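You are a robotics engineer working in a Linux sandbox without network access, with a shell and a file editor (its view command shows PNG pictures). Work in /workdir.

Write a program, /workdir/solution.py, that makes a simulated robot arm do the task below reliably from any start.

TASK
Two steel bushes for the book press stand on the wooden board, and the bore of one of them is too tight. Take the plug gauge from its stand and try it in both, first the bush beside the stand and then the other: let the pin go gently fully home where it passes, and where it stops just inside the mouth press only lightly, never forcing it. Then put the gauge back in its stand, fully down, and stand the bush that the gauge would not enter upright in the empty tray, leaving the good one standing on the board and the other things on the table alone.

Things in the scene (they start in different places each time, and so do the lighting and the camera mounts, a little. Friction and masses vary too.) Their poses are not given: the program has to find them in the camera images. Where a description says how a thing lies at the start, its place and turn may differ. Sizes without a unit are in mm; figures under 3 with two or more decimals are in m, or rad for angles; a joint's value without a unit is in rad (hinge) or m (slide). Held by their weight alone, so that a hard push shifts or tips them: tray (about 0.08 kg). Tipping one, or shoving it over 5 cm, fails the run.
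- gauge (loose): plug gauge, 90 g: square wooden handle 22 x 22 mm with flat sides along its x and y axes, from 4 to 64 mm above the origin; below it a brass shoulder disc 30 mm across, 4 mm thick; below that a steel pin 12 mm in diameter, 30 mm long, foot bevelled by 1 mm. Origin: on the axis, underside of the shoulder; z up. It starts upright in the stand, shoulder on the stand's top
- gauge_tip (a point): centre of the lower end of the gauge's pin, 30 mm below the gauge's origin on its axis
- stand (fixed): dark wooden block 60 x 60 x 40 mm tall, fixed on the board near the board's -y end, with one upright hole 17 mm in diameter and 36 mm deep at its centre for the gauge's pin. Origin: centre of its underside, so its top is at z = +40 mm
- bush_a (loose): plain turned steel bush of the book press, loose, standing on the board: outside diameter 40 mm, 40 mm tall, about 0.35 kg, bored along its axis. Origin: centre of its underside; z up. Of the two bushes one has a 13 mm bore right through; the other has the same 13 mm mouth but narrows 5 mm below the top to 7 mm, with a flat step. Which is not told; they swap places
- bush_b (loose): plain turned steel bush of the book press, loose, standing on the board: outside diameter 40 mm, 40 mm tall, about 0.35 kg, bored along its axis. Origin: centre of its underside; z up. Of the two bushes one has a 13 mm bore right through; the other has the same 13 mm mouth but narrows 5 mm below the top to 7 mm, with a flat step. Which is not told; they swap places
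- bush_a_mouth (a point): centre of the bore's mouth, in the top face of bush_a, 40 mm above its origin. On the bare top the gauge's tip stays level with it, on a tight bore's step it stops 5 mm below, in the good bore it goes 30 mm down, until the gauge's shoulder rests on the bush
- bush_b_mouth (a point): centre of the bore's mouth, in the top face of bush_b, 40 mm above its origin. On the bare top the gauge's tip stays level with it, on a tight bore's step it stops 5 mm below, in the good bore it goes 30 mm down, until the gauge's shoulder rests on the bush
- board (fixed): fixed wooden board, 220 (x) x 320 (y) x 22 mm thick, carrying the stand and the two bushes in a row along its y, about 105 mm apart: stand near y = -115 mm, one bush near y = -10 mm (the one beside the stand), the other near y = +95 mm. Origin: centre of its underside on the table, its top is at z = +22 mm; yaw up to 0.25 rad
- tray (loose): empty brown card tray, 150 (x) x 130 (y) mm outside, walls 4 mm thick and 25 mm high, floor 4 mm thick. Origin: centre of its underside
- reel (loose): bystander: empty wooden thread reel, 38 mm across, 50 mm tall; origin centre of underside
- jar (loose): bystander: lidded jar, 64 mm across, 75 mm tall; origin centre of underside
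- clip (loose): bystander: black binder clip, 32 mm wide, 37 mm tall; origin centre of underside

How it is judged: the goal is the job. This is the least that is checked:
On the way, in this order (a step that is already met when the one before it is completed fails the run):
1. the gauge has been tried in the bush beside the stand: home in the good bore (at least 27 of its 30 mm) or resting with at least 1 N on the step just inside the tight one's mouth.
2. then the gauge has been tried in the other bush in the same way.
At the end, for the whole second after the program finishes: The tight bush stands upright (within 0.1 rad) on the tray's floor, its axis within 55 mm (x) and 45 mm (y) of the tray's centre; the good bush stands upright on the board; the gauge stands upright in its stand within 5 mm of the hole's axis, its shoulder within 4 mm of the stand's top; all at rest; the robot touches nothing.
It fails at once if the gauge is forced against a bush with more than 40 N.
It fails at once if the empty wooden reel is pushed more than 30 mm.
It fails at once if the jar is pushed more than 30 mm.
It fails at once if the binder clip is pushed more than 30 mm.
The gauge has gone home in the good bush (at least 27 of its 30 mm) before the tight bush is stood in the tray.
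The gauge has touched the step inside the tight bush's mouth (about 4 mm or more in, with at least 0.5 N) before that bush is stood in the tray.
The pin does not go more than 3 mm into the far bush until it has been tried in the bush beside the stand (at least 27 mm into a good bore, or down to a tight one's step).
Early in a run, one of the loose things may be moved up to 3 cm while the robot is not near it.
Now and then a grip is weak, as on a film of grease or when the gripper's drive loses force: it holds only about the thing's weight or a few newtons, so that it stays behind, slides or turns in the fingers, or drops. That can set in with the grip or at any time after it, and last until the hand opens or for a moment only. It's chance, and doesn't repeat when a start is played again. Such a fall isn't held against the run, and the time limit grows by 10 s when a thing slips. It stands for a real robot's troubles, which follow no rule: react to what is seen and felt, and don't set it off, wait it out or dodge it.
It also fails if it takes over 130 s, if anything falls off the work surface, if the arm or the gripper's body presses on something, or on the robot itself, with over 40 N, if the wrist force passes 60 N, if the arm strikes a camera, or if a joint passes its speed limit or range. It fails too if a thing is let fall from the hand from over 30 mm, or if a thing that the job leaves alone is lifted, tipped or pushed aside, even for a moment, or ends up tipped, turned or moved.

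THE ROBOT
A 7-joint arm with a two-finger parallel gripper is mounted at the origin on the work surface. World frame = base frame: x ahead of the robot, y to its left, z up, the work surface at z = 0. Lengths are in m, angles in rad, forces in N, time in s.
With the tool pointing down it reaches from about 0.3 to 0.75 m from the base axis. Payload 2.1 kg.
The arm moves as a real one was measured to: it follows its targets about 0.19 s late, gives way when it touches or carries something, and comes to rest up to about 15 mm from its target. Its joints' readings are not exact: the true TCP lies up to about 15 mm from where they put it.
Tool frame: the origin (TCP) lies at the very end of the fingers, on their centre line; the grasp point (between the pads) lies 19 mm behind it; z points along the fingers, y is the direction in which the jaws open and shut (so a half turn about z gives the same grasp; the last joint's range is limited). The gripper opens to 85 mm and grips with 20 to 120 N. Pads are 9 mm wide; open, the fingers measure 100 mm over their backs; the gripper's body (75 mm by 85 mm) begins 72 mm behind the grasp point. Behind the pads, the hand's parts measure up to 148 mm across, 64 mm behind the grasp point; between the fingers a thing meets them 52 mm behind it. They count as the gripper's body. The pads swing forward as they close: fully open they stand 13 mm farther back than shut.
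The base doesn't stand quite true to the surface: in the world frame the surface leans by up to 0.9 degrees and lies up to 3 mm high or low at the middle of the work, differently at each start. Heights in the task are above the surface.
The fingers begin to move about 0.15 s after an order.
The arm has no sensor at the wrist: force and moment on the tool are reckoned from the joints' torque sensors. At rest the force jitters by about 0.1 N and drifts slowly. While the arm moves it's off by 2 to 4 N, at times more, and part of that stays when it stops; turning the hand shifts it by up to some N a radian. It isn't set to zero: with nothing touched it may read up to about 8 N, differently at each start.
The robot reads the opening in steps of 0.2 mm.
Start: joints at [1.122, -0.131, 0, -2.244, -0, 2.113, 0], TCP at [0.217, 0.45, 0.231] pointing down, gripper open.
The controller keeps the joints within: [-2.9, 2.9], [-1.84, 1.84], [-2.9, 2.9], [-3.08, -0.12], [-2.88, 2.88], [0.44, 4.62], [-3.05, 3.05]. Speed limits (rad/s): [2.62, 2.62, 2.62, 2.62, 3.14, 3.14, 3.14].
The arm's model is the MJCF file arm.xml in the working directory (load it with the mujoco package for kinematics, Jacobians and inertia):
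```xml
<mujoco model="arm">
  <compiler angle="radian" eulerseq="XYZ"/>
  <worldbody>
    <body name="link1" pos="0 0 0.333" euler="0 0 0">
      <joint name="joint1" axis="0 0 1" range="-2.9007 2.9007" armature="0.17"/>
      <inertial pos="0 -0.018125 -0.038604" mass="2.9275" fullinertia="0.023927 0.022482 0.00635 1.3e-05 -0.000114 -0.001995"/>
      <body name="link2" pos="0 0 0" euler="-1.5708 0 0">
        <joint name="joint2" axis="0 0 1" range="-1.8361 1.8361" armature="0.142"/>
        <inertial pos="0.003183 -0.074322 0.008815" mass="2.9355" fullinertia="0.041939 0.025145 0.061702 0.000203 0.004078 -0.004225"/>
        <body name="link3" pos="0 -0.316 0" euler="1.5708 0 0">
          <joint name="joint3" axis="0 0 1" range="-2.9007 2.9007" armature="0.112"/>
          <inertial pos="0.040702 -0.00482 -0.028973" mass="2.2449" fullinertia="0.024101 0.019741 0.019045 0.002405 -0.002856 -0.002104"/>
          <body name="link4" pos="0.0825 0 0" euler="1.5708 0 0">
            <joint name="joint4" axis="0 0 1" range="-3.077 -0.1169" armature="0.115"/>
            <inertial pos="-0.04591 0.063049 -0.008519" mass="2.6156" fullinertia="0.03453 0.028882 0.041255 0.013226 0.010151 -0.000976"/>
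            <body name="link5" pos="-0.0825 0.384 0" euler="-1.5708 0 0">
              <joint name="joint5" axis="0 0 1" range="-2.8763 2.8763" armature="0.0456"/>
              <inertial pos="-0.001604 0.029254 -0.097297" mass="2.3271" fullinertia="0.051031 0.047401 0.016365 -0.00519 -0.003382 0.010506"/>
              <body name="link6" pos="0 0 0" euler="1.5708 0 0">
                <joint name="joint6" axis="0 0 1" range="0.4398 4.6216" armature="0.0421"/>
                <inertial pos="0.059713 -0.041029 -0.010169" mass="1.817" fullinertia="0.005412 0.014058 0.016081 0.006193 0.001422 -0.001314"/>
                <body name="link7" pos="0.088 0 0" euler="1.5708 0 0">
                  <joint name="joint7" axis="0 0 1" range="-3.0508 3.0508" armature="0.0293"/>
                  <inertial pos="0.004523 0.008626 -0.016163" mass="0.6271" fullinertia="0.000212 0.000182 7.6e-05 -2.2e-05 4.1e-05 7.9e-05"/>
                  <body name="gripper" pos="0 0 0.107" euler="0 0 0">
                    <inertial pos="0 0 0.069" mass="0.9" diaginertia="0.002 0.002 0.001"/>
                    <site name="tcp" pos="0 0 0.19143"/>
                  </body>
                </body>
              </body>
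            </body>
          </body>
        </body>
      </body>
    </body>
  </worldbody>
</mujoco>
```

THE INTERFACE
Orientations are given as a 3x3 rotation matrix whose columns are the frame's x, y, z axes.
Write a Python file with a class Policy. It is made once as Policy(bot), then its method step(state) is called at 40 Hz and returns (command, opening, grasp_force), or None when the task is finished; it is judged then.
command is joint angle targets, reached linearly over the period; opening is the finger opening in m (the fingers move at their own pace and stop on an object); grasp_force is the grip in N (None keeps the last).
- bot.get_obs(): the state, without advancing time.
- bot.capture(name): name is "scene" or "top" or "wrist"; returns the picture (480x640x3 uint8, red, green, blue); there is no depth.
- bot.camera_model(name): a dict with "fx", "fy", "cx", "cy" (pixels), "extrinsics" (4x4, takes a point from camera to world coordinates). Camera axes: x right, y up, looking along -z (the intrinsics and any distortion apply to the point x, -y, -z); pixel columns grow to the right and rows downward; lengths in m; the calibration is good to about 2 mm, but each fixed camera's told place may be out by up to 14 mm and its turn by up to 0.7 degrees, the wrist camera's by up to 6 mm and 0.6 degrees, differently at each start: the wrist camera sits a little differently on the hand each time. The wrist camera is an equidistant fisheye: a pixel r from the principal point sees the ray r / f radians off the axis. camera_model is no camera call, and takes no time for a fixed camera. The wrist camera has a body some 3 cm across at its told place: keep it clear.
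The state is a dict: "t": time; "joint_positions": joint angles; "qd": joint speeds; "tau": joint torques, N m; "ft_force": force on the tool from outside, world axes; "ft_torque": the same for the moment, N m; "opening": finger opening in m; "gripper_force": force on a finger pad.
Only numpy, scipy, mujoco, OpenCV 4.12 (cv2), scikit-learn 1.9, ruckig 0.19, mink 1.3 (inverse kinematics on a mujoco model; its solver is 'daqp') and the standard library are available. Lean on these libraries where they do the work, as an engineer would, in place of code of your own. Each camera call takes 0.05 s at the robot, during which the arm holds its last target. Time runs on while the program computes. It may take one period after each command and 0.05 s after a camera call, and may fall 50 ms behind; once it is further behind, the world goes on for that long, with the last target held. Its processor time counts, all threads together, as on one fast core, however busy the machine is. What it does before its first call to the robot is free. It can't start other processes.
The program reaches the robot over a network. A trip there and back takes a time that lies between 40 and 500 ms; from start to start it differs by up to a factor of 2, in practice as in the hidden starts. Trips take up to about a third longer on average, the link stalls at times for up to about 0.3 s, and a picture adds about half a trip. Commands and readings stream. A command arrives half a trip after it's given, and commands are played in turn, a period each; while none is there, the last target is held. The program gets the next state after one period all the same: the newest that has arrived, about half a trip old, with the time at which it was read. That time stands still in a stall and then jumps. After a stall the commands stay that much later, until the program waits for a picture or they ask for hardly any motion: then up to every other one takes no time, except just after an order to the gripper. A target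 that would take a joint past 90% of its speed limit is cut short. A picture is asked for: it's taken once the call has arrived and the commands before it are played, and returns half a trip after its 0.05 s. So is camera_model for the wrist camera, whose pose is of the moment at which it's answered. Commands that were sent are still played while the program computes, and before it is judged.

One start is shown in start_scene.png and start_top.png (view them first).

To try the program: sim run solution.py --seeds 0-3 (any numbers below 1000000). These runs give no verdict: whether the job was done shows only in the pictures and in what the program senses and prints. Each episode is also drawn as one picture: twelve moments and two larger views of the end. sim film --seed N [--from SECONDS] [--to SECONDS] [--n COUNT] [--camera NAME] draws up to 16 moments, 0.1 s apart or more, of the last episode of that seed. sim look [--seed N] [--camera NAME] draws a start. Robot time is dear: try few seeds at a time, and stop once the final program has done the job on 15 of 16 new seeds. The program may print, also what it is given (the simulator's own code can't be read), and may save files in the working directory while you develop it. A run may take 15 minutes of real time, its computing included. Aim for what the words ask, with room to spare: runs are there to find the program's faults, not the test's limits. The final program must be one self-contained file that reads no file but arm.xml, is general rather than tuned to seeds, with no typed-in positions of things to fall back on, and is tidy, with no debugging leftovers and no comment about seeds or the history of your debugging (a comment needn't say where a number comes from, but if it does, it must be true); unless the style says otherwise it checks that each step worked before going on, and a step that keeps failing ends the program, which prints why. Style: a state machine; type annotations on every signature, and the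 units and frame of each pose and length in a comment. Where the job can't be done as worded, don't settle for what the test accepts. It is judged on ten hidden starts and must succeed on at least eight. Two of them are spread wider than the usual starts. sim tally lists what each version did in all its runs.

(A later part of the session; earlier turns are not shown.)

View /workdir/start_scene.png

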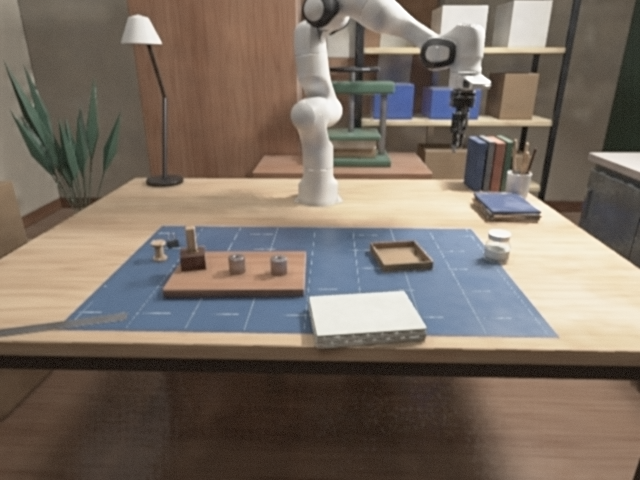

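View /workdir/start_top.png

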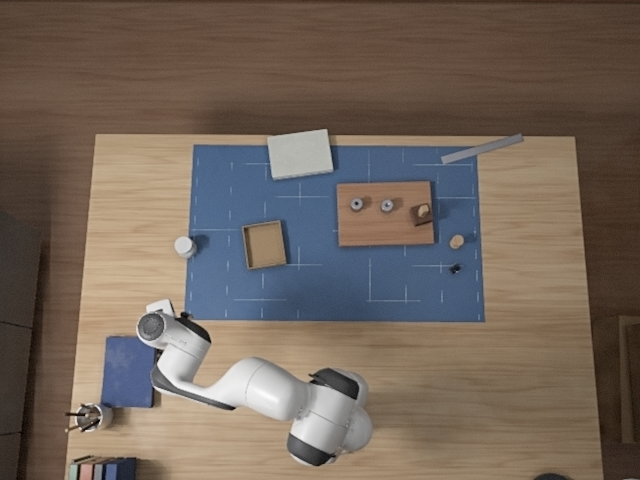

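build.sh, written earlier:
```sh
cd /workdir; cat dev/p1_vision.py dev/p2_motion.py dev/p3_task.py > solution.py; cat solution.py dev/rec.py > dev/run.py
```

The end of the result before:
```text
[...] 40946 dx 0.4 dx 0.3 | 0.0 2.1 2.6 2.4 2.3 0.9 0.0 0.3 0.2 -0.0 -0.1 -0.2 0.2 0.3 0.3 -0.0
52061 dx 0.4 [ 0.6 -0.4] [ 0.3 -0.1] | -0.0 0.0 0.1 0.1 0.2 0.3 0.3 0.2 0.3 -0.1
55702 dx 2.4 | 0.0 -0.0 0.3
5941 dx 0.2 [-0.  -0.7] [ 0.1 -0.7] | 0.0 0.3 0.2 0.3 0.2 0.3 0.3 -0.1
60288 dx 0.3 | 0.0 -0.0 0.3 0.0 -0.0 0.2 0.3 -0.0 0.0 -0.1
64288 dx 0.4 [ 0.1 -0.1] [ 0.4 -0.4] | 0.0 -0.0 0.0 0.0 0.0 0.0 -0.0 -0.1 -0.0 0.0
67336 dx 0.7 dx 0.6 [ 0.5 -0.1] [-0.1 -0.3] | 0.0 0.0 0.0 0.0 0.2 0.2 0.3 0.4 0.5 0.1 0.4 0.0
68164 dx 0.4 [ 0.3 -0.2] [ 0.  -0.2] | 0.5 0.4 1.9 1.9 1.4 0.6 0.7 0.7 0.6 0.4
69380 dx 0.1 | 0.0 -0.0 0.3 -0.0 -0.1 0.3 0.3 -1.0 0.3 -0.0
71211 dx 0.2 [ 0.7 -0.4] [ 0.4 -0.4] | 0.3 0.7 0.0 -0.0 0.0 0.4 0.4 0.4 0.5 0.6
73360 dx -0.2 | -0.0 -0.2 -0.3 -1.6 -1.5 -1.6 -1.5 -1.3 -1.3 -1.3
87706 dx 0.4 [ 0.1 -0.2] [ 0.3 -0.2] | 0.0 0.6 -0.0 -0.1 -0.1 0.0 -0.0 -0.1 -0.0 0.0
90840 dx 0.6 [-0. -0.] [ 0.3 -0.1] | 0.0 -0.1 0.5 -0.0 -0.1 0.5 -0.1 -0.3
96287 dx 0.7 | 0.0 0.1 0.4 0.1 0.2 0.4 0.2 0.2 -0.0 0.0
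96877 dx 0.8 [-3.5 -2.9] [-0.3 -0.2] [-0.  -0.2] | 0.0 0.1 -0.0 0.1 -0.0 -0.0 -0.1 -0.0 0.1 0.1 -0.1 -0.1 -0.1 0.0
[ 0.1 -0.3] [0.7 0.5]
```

```bash
cd /workdir && cat dev/p3_task.py
```

```bash
cd /workdir && cat dev/p1_vision.py
```

```bash
cd /workdir && cat dev/p2_motion.py; cat dev/b.py; cat dev/build.sh
```

```text


# ---------------------------------------------------------------------------------- task

GAUGE_WEIGHT = 0.9  # N
BUSH_WEIGHT = 3.4  # N
GRIP_FORCE = 70.0  # N
FULLY_OPEN = 0.085  # m
GAUGE_GRIP_HEIGHT = 0.018  # m, TCP above the gauge's origin
BUSH_GRIP_HEIGHT = 0.013  # m, TCP above the bush's underside
TIP_TRAVEL_HEIGHT = BUSH_TOP + 0.018  # m, table frame, the pin's tip between holes
# m, table frame, the carried bush's underside: it clears the other even if it slides down.
BUSH_TRAVEL_HEIGHT = BUSH_TOP + 0.030
SAFE_HEIGHT = 0.175  # m, table frame, TCP clear of the gauge wherever it stands
LIGHT_PRESS = 0.007  # m aimed past a stop; the arm's springs make it about 4 N
FARTHEST_LOOK = 0.76  # m, TCP from the base's axis
SQUARE_YAWS = np.arange(-0.75, 0.8, 0.1)  # rad, covers a quarter turn
TIP = np.array([0.0, 0.0, -PIN_LENGTH])  # m, gauge frame


def grip_yaws(place: Array) -> Array:
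    """Tool yaws covering a quarter turn, for a square handle at about `place`.

    They keep the camera to one side of the hand, where a look straight down on a
    distant thing takes no more reach than gripping it does.
    """
    sideways = np.arctan2(place[1], place[0]) + 1.75
    return np.clip(place[2], sideways - 0.2, sideways + 0.2) + SQUARE_YAWS


class State(Enum):
    FIND_BOARD = auto()  # board and tray, roughly, with the top camera
    SURVEY = auto()  # calibrate, and find gauge and bushes roughly, with the wrist camera
    MEASURE = auto()  # bushes and gauge, each from straight above
    FIND_GAUGE = auto()
    GRASP_GAUGE = auto()
    LIFT_GAUGE = auto()
    SIGHT_BUSH = auto()  # again, with the gauge in hand
    TRY_BUSH = auto()
    LOWER_GAUGE = auto()  # into the hole below it, to take a new grip
    RETURN_GAUGE = auto()
    FIND_BUSH = auto()
    GRASP_BUSH = auto()
    PLACE_BUSH = auto()
    DONE = auto()


MOST_VISITS = {State.FIND_BOARD: 3, State.SURVEY: 3, State.MEASURE: 3, State.FIND_GAUGE: 7,
               State.GRASP_GAUGE: 5, State.LIFT_GAUGE: 12, State.SIGHT_BUSH: 5,
               State.TRY_BUSH: 8, State.LOWER_GAUGE: 4, State.RETURN_GAUGE: 6,
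               State.FIND_BUSH: 6, State.GRASP_BUSH: 5, State.PLACE_BUSH: 4}


class Policy:
    """The state machine. Each state is a generator that returns the state to go to next."""

    def __init__(self, bot: Any) -> None:
        self.bot = bot
        self.kinematics = Kinematics()
        self.arm = Arm(self.kinematics)
        self.machine = self.run()
        self.trouble = "nothing"  # the latest thing that went wrong
        self.lens: dict[str, Any] = {}  # of the wrist camera
        self.told_mount = np.eye(4)  # wrist camera, tool frame
        self.sightings: list[Sighting] = []  # of the board, for the calibration
        # Places (m and rad, table frame); all are filled in from the pictures.
        self.board = self.tray = self.stand = self.gauge = np.full(3, np.nan)
        self.bushes: list[Array] = []  # the one beside the stand first
        self.gauge_height = np.nan  # m, table frame, its origin where it stands
        self.bush_base = np.nan  # m, table frame, the tight bush's underside
        self.passes: list[bool] = []  # the verdicts so far, in the order of `bushes`
        self.is_freshly_sighted = False  # the bush that is to be tried next
        self.misses = 0  # tries in a row that did not find the bore
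        # What is in the hand.
        self.held_width = 0.0  # m, zero when nothing is held
        self.was_weak = False  # whether the pads' force has sagged since the fingers closed
        self.as_gripped = np.eye(4)  # gauge, tool frame
        self.slip = np.zeros(2)  # m, rad: how it has slid and turned in the fingers since
        self.slip_zero = np.zeros(2)  # m, rad: what a picture showed before any slip
        self.seat = np.eye(4)  # tool pose, table frame, that sets the gauge down in a hole
        self.bush_hang = 0.0  # m, from the TCP down to the bush's underside

    def step(self, state: dict[str, Any]) -> tuple[Array, float, float] | None:
        self.arm.update(state)
        try:
            next(self.machine)
        except StopIteration:
            return None
        return self.arm.target, self.arm.opening, GRIP_FORCE

    def run(self) -> Steps:
        handlers: dict[State, Callable[[], Steps]] = {
            State.FIND_BOARD: self.find_board, State.SURVEY: self.survey,
            State.MEASURE: self.measure, State.FIND_GAUGE: self.find_gauge,
            State.GRASP_GAUGE: self.grasp_gauge, State.LIFT_GAUGE: self.lift_gauge,
            State.SIGHT_BUSH: self.sight_bush, State.TRY_BUSH: self.try_bush,
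            State.LOWER_GAUGE: self.lower_gauge, State.RETURN_GAUGE: self.return_gauge,
            State.FIND_BUSH: self.find_bush, State.GRASP_BUSH: self.grasp_bush,
            State.PLACE_BUSH: self.place_bush}
        visits: Counter[State] = Counter()
        state = State.FIND_BOARD
        try:
            while state is not State.DONE:
                visits[state] += 1
                if visits[state] > MOST_VISITS[state]:
                    raise Failure(f"it keeps failing; the last trouble: {self.trouble}")
                state = yield from self.watch_grip(handlers[state]())
            self.report("done: the tight bush is in the tray and the gauge in its stand")
        except Failure as failure:
            self.report(f"giving up in {state.name}: {failure}")

    @property
    def is_hand_empty(self) -> bool:
        """Whether the fingers have closed past the width of what they should hold."""
        return bool(self.arm.state["opening"] < self.held_width - 0.010)

    @property
    def is_grip_weak(self) -> bool:
        return bool(self.arm.state["gripper_force"] < 0.75 * GRIP_FORCE)

    def watch_grip(self, steps: Steps) -> Steps:
        """Run one state, leaving it at once if the fingers close on nothing."""
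        while not self.is_hand_empty:
            self.was_weak |= self.is_grip_weak
            try:
                next(steps)
            except StopIteration as end:
                return end.value
            yield
        was_gauge = self.held_width == HANDLE_WIDTH
        where = self.arm.tool[:2, 3]
        self.held_width = self.arm.payload = 0.0
        self.arm.velocity = np.zeros(7)
        if was_gauge:
            self.gauge = np.r_[where, self.gauge[2]]
            return self.setback("the gauge has left the fingers", State.FIND_GAUGE)
        self.bushes[self.passes.index(False)] = np.r_[where, 0.0]
        return self.setback("the bush has left the fingers", State.FIND_BUSH)

    def report(self, message: str) -> None:
        print(f"{self.arm.state['t']:5.1f} s  {message}")

    def setback(self, trouble: str, state: State) -> State:
        """Note what went wrong; returns the state that deals with it."""
        self.trouble = trouble
        self.report(f"{trouble} -> {state.name}")
        return state

    # ---- looking

    @property
    def mount(self) -> Array:
        """The wrist camera's calibrated pose, tool frame."""
        return self.kinematics.calibration.mount(self.told_mount)

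    def capture(self, name: str) -> Array:
        """Take a picture, and judge the network's delay from how long that took."""
        before = self.arm.state["t"]
        image = self.bot.capture(name).astype(np.float32)
        self.arm.update(self.bot.get_obs())
        trip = (self.arm.state["t"] - before - 0.05) / 1.5  # s
        self.arm.round_trip = max(min(self.arm.round_trip, trip), 0.04)
        return image

    def look(self) -> View:
        """A wrist picture; the arm should be standing still."""
        image = self.capture("wrist")
        clear = CLEAR_OF_FULL_HAND if self.held_width else CLEAR_OF_OPEN_HAND
        return View(image, self.lens, self.arm.tool @ self.mount, True, clear, self.arm.joints)

    def look_down_on(self, xy: Array, z: float, yaw: float) -> Steps:
        """Return a picture from straight above `xy`, the TCP at height z (m, table frame)."""
        tool = pointing_down(xy, z, yaw)
        tool[:2, 3] += xy[:2] - (tool @ self.mount)[:2, 3]
        tool[:2, 3] *= min(1.0, FARTHEST_LOOK / np.linalg.norm(tool[:2, 3]))
        yield from self.arm.move(tool, 0.3 if self.held_width else 0.4)
        yield from self.arm.hold(0.35)
        return self.look()

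    def along_board(self, y: float) -> Array:
        """Table-frame x, y (m) of the point at `y` (m) on the board's centre line."""
        return self.board[:2] + turned(np.array([0.0, y]), self.board[2])

    def ground_under(self, place: Array) -> float:
        """Height (m, table frame) of the board, tray floor or table at a place."""
        if BOARD.distance(place[:2], self.board) < 0:
            return BOARD_TOP
        return TRAY_FLOOR if TRAY.distance(place[:2], self.tray) < 0 else 0.0

    def find_board(self) -> Steps:
        self.lens = self.bot.camera_model("wrist")
        self.told_mount = np.linalg.inv(self.arm.tool) @ self.lens["extrinsics"]
        model = self.bot.camera_model("top")
        view = View(self.capture("top"), model, model["extrinsics"])
        middle, reach = np.array([0.55, 0.0]), (0.28, 0.55)  # m, the arm's working area
        board = search(view, BOARD, middle, reach, np.arange(-0.54, 0.55, 0.06))

        def beside_board(xy: Array) -> Array:
            return BOARD.distance(xy, board) > 0.05

        tray = None if board is None else search(view, TRAY, middle, reach, SQUARE_YAWS,
                                                 beside_board)
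        yield from self.arm.hold(PERIOD)
        if tray is None:
            return self.setback("the board and tray are not both in view", State.FIND_BOARD)
        self.board, self.tray = board, tray
        return State.SURVEY

    def recalibrate(self, views: Sequence[View]) -> bool:
        """Add the board as seen in the pictures to the calibration. False if it does not fit."""
        for view in views:
            rough = self.board
            if len(self.sightings) < 2:
                yaws = self.board[2] + np.arange(-0.06, 0.07, 0.03)
                rough = search(view, BOARD, self.board, (0.055, 0.055), yaws)
            sighting = refine(view, BOARD, rough, 0.01)
            if sighting is None:
                return False
            self.sightings.append(sighting)
        board = self.sightings[-1].place
        if len(self.sightings) > 1:
            calibration, board, misfit = calibrate(self.kinematics, self.told_mount, self.sightings)
            if misfit > 0.0004:
                return False
            self.kinematics.calibration = calibration
            for sighting in self.sightings:
                sighting.view.camera = self.kinematics.tool(sighting.view.joints) @ self.mount
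        self.tray = self.tray + board - self.board  # the top camera is as far out for both
        self.board = board
        return True

    def survey(self) -> Steps:
        self.sightings = []
        views = []
        # A quarter turn of the hand between two pictures shows where the camera sits on it.
        for y, turn in ((0.0, 0.0), (STAND_ALONG_BOARD, np.pi / 2)):  # m, rad, board frame
            views.append((yield from self.look_down_on(self.along_board(y), 0.23,
                                                       self.board[2] + turn)))
            if not self.recalibrate(views[-1:]):
                return self.setback("the board's edges do not fit the picture", State.SURVEY)
        stand = np.r_[self.along_board(STAND_ALONG_BOARD), self.board[2] + np.pi / 2]
        gauge = search(views[1], HANDLE, stand, (0.06, 0.04), grip_yaws(stand))
        if gauge is None:
            return self.setback("the gauge is not seen in its stand", State.SURVEY)
        bushes: list[Array] = []

        def is_free(xy: Array) -> Array:
            apart = [np.linalg.norm(xy - place[:2], axis=-1) > 0.038 for place in [gauge] + bushes]
            return (BOARD.distance(xy, self.board) < 0) & np.all(apart, axis=0)

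        for _ in range(2):
            bush = search(views[0], BUSH, self.board, (0.13, 0.17), allowed=is_free)
            if bush is None:
                return self.setback("two bushes are not seen on the board", State.SURVEY)
            bushes.append(bush)
        self.bushes = [bushes[i] for i in np.argsort([level_gap(b, gauge) for b in bushes])]
        self.gauge = gauge
        return State.MEASURE

    def measure(self) -> Steps:
        """All three are seen from one height and yaw, so that the camera's errors cancel."""
        views = []
        for place in (self.bushes[1], self.bushes[0], self.gauge):
            views.append((yield from self.look_down_on(place, 0.15, self.gauge[2])))
        if not self.recalibrate(views):
            return self.setback("the board's edges do not fit the pictures", State.SURVEY)
        if not (self.measure_bush(views[0], 1) and self.measure_bush(views[1], 0)):
            return self.setback("a bush is not seen clearly from above", State.SURVEY)
        rough = search(views[2], HANDLE, self.gauge, (0.015, 0.015), grip_yaws(self.gauge))
        handle = refine(views[2], HANDLE, rough, 0.005)
        if handle is None or len(handle.pixels) < 30:
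            return self.setback("the gauge is not seen clearly from above", State.SURVEY)
        self.stand = self.gauge = handle.place
        self.gauge_height = STAND_TOP
        return State.GRASP_GAUGE

    def measure_bush(self, view: View, index: int) -> bool:
        """Update a bush's place from a picture taken above it. False if it is not seen."""
        bush = refine(view, BUSH, search(view, BUSH, self.bushes[index], (0.04, 0.04)), 0.003)
        if bush is None or len(bush.pixels) < 40:
            return False
        self.bushes[index] = bush.place
        return True

    # ---- the gauge

    def spot_gauge(self, view: View, near: Array) -> tuple[Array, float] | None:
        """Place and origin's height (m, table frame) of the gauge if it stands about `near`."""
        yaws = grip_yaws(np.r_[self.stand[:2], self.gauge[2]])

        def off_holes(xy: Array) -> Array:
            return np.all([np.linalg.norm(xy - hole[:2], axis=-1) > 0.025
                           for hole in [self.stand] + self.bushes], axis=0)

        def handle_about(centre: Array, reach: float, outline: Outline,
                         allowed: Callable[[Array], Array] | None = None) -> Sighting | None:
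            if level_gap(centre, near) > 0.05:
                return None
            rough = search(view, outline, centre, (reach, reach), yaws, allowed)
            found = refine(view, outline, rough, 0.02)
            return found if found and len(found.pixels) >= 42 else None

        if found := handle_about(self.stand, 0.03, HANDLE):
            is_in_hole = (level_gap(found.place, self.stand) < 0.0045
                          and found.height < HANDLE.height + 0.018)
            return found.place, STAND_TOP if is_in_hole else STAND_TOP + PIN_LENGTH
        for bush in self.bushes:
< truncated lines 308-335 >
...rray, width: float, tolerance: float) -> Steps:
        """From above, close on a thing `width` (m) wide at the tool pose `grip` (table frame).

        `tolerance` is for the hand's position (m). Returns whether the thing is firmly held.
        """
        arm = self.arm
        lag = yield from arm.lower(arm.wanted[2, 3] - grip[2, 3], 0.1, 10.0)
        if lag > 0.008:
            arm.rebase()
            return False
        yield from arm.settle(grip, tolerance)
        arm.rebase()
        yield from arm.set_fingers(0.0)
        arm.rebase()
        if abs(arm.state["opening"] - width) > 0.006 or self.is_grip_weak:
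            yield from self.release(width + 0.022)
            return False
        self.held_width, self.was_weak = width, False
        return True

    def release(self, opening: float) -> Steps:
        """Stop pressing and open the fingers to `opening` (m)."""
        self.held_width = self.arm.payload = 0.0
        self.arm.rebase()
        yield from self.arm.set_fingers(opening)
        if self.arm.state["opening"] < opening - 0.010:
            raise Failure("the fingers do not open")

    def grasp_gauge(self) -> Steps:
        arm = self.arm
        grip = pointing_down(self.gauge, self.gauge_height + GAUGE_GRIP_HEIGHT, self.gauge[2])
        arm.opening = 0.055
        yield from arm.move(shifted(grip, (0.0, 0.0, 0.065)))
        if not (yield from self.grasp(grip, HANDLE_WIDTH, 0.0007)):
            return self.setback("no firm grip on the gauge", State.FIND_GAUGE)
        # The jaws centre and square the handle; along the pads it stays as it stood.
        stood = np.linalg.inv(arm.tool) @ pose(np.r_[self.gauge[:2], self.gauge_height])
        self.as_gripped = pose((stood[0, 3], 0.0, stood[2, 3]),
                               (0.0, -np.arcsin(stood[0, 2]), 0.0)) @ UPSIDE_DOWN
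        self.slip = np.zeros(2)
        self.slip_zero = measure_slip(self.look(), arm.tool, self.as_gripped, self.slip)
        if abs(self.slip_zero[0]) > 0.005 or abs(self.slip_zero[1]) > 2 * SMALLEST_TURN:
            self.slip, self.slip_zero = self.slip_zero, np.zeros(2)  # it did not stand as thought
        arm.payload = GAUGE_WEIGHT
        return State.LIFT_GAUGE

    @property
    def held(self) -> Array:
        """The gauge's pose, tool frame."""
        return slipped(self.as_gripped, *self.slip)

    @property
    def needs_new_grip(self) -> bool:
        """Whether the gauge has slipped too far to be aimed at a bore."""
        return bool(self.slip[0] > 0.01 or abs(self.slip[1]) > SMALLEST_TURN)

    def note_slip(self, view: View) -> float:
        """Follow the gauge in the fingers; returns its slide outwards since the last look (m)."""
        if self.is_hand_empty:
            return 0.0
        slip = measure_slip(view, self.arm.tool, self.as_gripped, self.slip_zero + self.slip)
        slide, turn = slip - self.slip_zero - self.slip
        # An edge in the background can mimic a small slide, so that needs a felt cause.
        if abs(slide) < (0.0007 if self.was_weak else 0.003) and abs(turn) < SMALLEST_TURN:
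            return 0.0
        self.slip = slip - self.slip_zero
        self.report(f"the gauge slid {slide * 1e3:+.1f} mm and turned {turn:+.2f} rad")
        return slide

    def tool_for_tip(self, xy: Array, z: float) -> Array:
        """Tool pose that holds the gauge upright, its tip at xy, z (m, table frame)."""
        upright = pose((xy[0], xy[1], z + PIN_LENGTH), (0.0, 0.0, self.gauge[2]))
        return upright @ np.linalg.inv(self.held)

    def depth(self, tool: Array | None = None) -> float:
        """How far (m) the tip is below the holes' mouths, now or at a tool pose (table frame)."""
        return BUSH_TOP - apply((self.arm.tool if tool is None else tool) @ self.held, TIP)[2]

    def raise_tip(self, z: float) -> Steps:
        """Draw the gauge straight up until its tip is at least at z (m, table frame)."""
        wanted = self.arm.wanted
        yield from self.arm.rise_to(wanted[2, 3] + z - BUSH_TOP + self.depth(wanted), 0.06)

    def hover_over(self, hole: Array, gap: float, tolerance: float) -> Steps:
        """Bring the tip to rest `gap` (m) over a hole's place, to within `tolerance` (m)."""
        goal = self.tool_for_tip(hole, BUSH_TOP + gap)
        yield from self.raise_tip(BUSH_TOP + gap + 0.012)
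        yield from self.arm.move(shifted(goal, (0.0, 0.0, 0.013)))
        yield from self.arm.move(goal, 0.05)
        yield from self.arm.rest()
        yield from self.arm.settle(goal, tolerance, apply(self.held, TIP)[2])
        self.arm.rebase()

    def press_to(self, depth: float, speed: float) -> Steps:
        """Lower the tip at `speed` (m/s) to press lightly on a stop `depth` (m) below the mouth.

        A picture then tells whether the gauge went with the hand or slid in the fingers.
        """
        yield from self.arm.lower(depth + LIGHT_PRESS - self.depth(self.arm.wanted), speed, 6.0)
        self.note_slip(self.look())

    def lift_gauge(self) -> Steps:
        self.arm.rebase()
        self.seat, was_on_step, was_deep = self.arm.tool, self.is_on_step(), self.is_past_step()
        yield from self.raise_tip(TIP_TRAVEL_HEIGHT)
        yield from self.arm.hold(0.2)
        slide = self.note_slip(self.look())
        if (was_on_step or was_deep) and (slide > 0.004 or self.needs_new_grip):
            return self.setback("the gauge has moved in the fingers", State.LOWER_GAUGE)
        if was_deep and self.is_grip_weak:
            return self.setback("the grip on the gauge is weak", State.LOWER_GAUGE)
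        if self.needs_new_grip or self.misses >= 2:
            self.misses = 0
            return self.setback("the gauge needs a new grip", State.RETURN_GAUGE)
        if len(self.passes) == 2:
            return State.RETURN_GAUGE
        return State.SIGHT_BUSH if self.misses else State.TRY_BUSH

    def lower_gauge(self) -> Steps:
        yield from self.arm.lower(self.arm.wanted[2, 3] - self.seat[2, 3], 0.015, 3.0)
        self.note_slip(self.look())
        if not (self.is_on_step() or self.is_past_step()):
            return self.setback("the pin did not go back in", State.RETURN_GAUGE)
        self.gauge = np.r_[self.seat[:2, 3], self.gauge[2]]
        yield from self.release(0.055)
        return State.FIND_GAUGE

    def sight_bush(self) -> Steps:
        index = len(self.passes)
        yield from self.raise_tip(TIP_TRAVEL_HEIGHT)
        view = yield from self.look_down_on(self.bushes[index], self.arm.wanted[2, 3],
                                            self.gauge[2])
        if not self.measure_bush(view, index):
            return self.setback("the bush is not seen clearly", State.SIGHT_BUSH)
        self.is_freshly_sighted = True
        return State.TRY_BUSH

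    def try_bush(self) -> Steps:
        arm, index = self.arm, len(self.passes)
        bush = self.bushes[index]
        yield from self.hover_over(bush, 0.005, 0.0003)
        view = self.look()
        self.note_slip(view)
        # The gauge hides half of the bush, which is still enough to tell that it has not moved.
        rim = refine(replace(view, clear=None), BUSH, bush)
        is_there = rim is not None and len(rim.pixels) >= 35 and level_gap(rim.place, bush) < 0.002
        was_sighted, self.is_freshly_sighted = self.is_freshly_sighted, False
        if self.needs_new_grip:
            if is_there and abs(self.slip[1]) < 0.08 and self.slip[0] > 0.01:
                self.seat = shifted(arm.tool, (0.0, 0.0, self.depth() - PIN_LENGTH))
                return self.setback("the gauge slid down into the bush", State.LOWER_GAUGE)
            return self.setback("the gauge slipped on the way", State.LIFT_GAUGE)
        if not (is_there or was_sighted):
            return self.setback("the bush is not where it was", State.SIGHT_BUSH)

        unloaded = arm.force[2]  # N
        yield from self.press_to(STEP_DEPTH, 0.012)
        if not (self.is_on_step() or self.is_past_step()):
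            self.report(f"the pin stopped {self.depth() * 1e3:.1f} mm in; feeling for the bore")
            yield from arm.stir(0.006)
            yield from self.press_to(STEP_DEPTH, 0.012)
        if self.is_on_step() and arm.force[2] - unloaded < 2.0:
            yield from self.press_to(STEP_DEPTH + 0.003, 0.012)
        if self.is_past_step():
            yield from self.press_to(PIN_LENGTH, 0.02)
            if not (self.is_home() or self.is_on_step()):
                yield from arm.stir(0.003)
                yield from self.press_to(PIN_LENGTH, 0.02)
        if self.needs_new_grip:
            return self.setback("the gauge slipped in the bush", State.LIFT_GAUGE)

        felt = f"{self.depth() * 1e3:.1f} mm in, pressing {arm.force[2] - unloaded:.1f} N"
        if not (self.is_home() or self.is_on_step()):
            self.misses += 1
            return self.setback(f"the pin is neither home nor on a step: {felt}", State.LIFT_GAUGE)
        self.misses = 0
        self.passes.append(self.is_home())
        self.report(f"the {('near', 'far')[index]} bush is "
                    f"{'good' if self.passes[-1] else 'tight'}: {felt}")
        if len(self.passes) == 2 and self.passes[0] == self.passes[1]:
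            self.passes = []
            return self.setback("both bushes felt alike", State.LIFT_GAUGE)
        return State.LIFT_GAUGE

    def is_on_step(self) -> bool:
        return bool(self.depth() > STEP_DEPTH - 0.002) and not self.is_past_step()

    def is_past_step(self) -> bool:
        return bool(self.depth() > STEP_DEPTH + 0.004)

    def is_home(self) -> bool:
        return bool(-0.002 < self.depth() - PIN_LENGTH < 0.005)

    def return_gauge(self) -> Steps:
        arm = self.arm
        doubt = 0.008 if self.needs_new_grip else 0.0  # m, in how far down the tip hangs
        yield from self.hover_over(self.stand, 0.005 + doubt, 0.001)
        yield from self.press_to(PIN_LENGTH, 0.025)
        if self.depth() < PIN_LENGTH - 0.003 - doubt:
            self.report(f"the pin stopped {self.depth() * 1e3:.1f} mm in; feeling for the hole")
            yield from arm.stir(0.009)
            yield from self.press_to(PIN_LENGTH, 0.025)
        if self.depth() > PIN_LENGTH + 0.005:  # nothing felt yet: it hangs higher than thought
            is_seated = (yield from arm.lower(0.025, 0.015, 3.0)) > 0.002
        else:
            is_seated = self.depth() > PIN_LENGTH - 0.003 - doubt
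        if not is_seated:
            return self.setback("the gauge is not seated in its stand", State.LIFT_GAUGE)
        yield from self.release(0.055)
        self.gauge = np.r_[self.stand[:2], self.gauge[2]]
        return State.FIND_GAUGE

    # ---- the tight bush

    def find_bush(self) -> Steps:
        arm, tight = self.arm, self.passes.index(False)
        arm.opening = FULLY_OPEN
        yield from arm.rise_to(0.15, 0.25)

        def off_good_bush(xy: Array) -> Array:
            return np.linalg.norm(xy - self.bushes[1 - tight][:2], axis=-1) > 0.025

        # Reach of the search in x and y (m), TCP height (m) and tool yaw on the board (rad).
        close, wide = ((0.05, 0.05), 0.16, np.pi / 2), ((0.10, 0.20), 0.23, 0.0)
        for reach, height, turn in (close, wide, close):
            near = self.bushes[tight]
            view = yield from self.look_down_on(near, height, self.board[2] + turn)
            self.bush_base = self.ground_under(near)
            outline = BUSH.raised(self.bush_base - BOARD_TOP)
            bush = refine(view, outline, search(view, outline, near, reach,
                                                allowed=off_good_bush), 0.02)
            if bush is None or len(bush.pixels) < 50:
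                continue
            self.bushes[tight] = bush.place
            if level_gap(bush.place, near) < 0.03 and abs(bush.height - outline.height) < 0.012:
                break
        else:
            raise Failure("the tight bush is not seen standing; it may have fallen over")
        is_in_tray = TRAY.distance(bush.place[:2], self.tray) < -0.015
        return State.DONE if is_in_tray else State.GRASP_BUSH

    def finger_room(self, bush: Array, yaw: float) -> float:
        """Room (m) beside the fingers when they straddle the bush's place at a tool yaw."""
        fingers = bush[:2] + turned(np.array([[0.0, 0.04], [0.0, -0.04]]), yaw)
        gaps = [np.linalg.norm(fingers - self.stand[:2], axis=1) - 0.045,
                BUSH.distance(fingers, self.bushes[self.passes.index(True)]),
                TRAY.distance(fingers, self.tray)]
        if self.bush_base < BOARD_TOP:
            gaps.append(BOARD.distance(fingers, self.board))
        return float(np.min(gaps))

    def grasp_bush(self) -> Steps:
        arm, bush = self.arm, self.bushes[self.passes.index(False)]
        yaws = self.board[2] + np.radians([90, 60, 30, 0, -30, -60])
        yaw = yaws[np.argmax([min(self.finger_room(bush, yaw), 0.04) for yaw in yaws])]
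        grip = pointing_down(bush, self.bush_base + BUSH_GRIP_HEIGHT, yaw)
        arm.opening = 0.065
        yield from arm.move(pointing_down(bush, 0.14, yaw))
        if not (yield from self.grasp(grip, BUSH_WIDTH, 0.0012)):
            return self.setback("no firm grip on the bush", State.FIND_BUSH)
        self.bush_hang = arm.tool[2, 3] - self.bush_base
        arm.payload = BUSH_WEIGHT
        yield from arm.rise_to(BUSH_TRAVEL_HEIGHT + self.bush_hang, 0.1)
        yield from arm.rest()
        if self.was_weak:
            yield from arm.lower(arm.wanted[2, 3] - grip[2, 3], 0.03, 3.0)
            yield from self.release(0.065)
            return self.setback("the grip on the bush is weak", State.FIND_BUSH)
        return State.PLACE_BUSH

    def place_bush(self) -> Steps:
        arm = self.arm
        height = BUSH_TRAVEL_HEIGHT + self.bush_hang
        yield from arm.rise_to(height, 0.1)
        yield from arm.move(pointing_down(self.tray, height, self.tray[2] + np.pi / 2), 0.25)
        yield from arm.hold(0.3)
        tray = search(self.look(), TRAY, self.tray, (0.06, 0.06),
                      self.tray[2] + np.arange(-0.4, 0.41, 0.1))
        if tray is None:
            return self.setback("the tray is not seen", State.PLACE_BUSH)
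        self.tray = tray
        gap = 0.03  # m, allows for a bush that has slid down in the fingers
        above = pointing_down(tray, TRAY_FLOOR + self.bush_hang + gap, tray[2] + np.pi / 2)
        yield from arm.move(above, 0.15)
        yield from arm.hold(arm.round_trip)
        for distance in (gap + LIGHT_PRESS, LIGHT_PRESS, LIGHT_PRESS):
            if (yield from arm.lower(distance, 0.025, 4.0)) > 0.003:
                break
        else:
            return self.setback("the bush does not reach the tray's floor", State.PLACE_BUSH)
        yield from self.release(0.062)
        self.bushes[self.passes.index(False)] = np.r_[arm.tool[:2, 3], 0.0]
        yield from arm.rise_to(arm.wanted[2, 3] + BUSH_HEIGHT, 0.15)
        return State.FIND_BUSH
```

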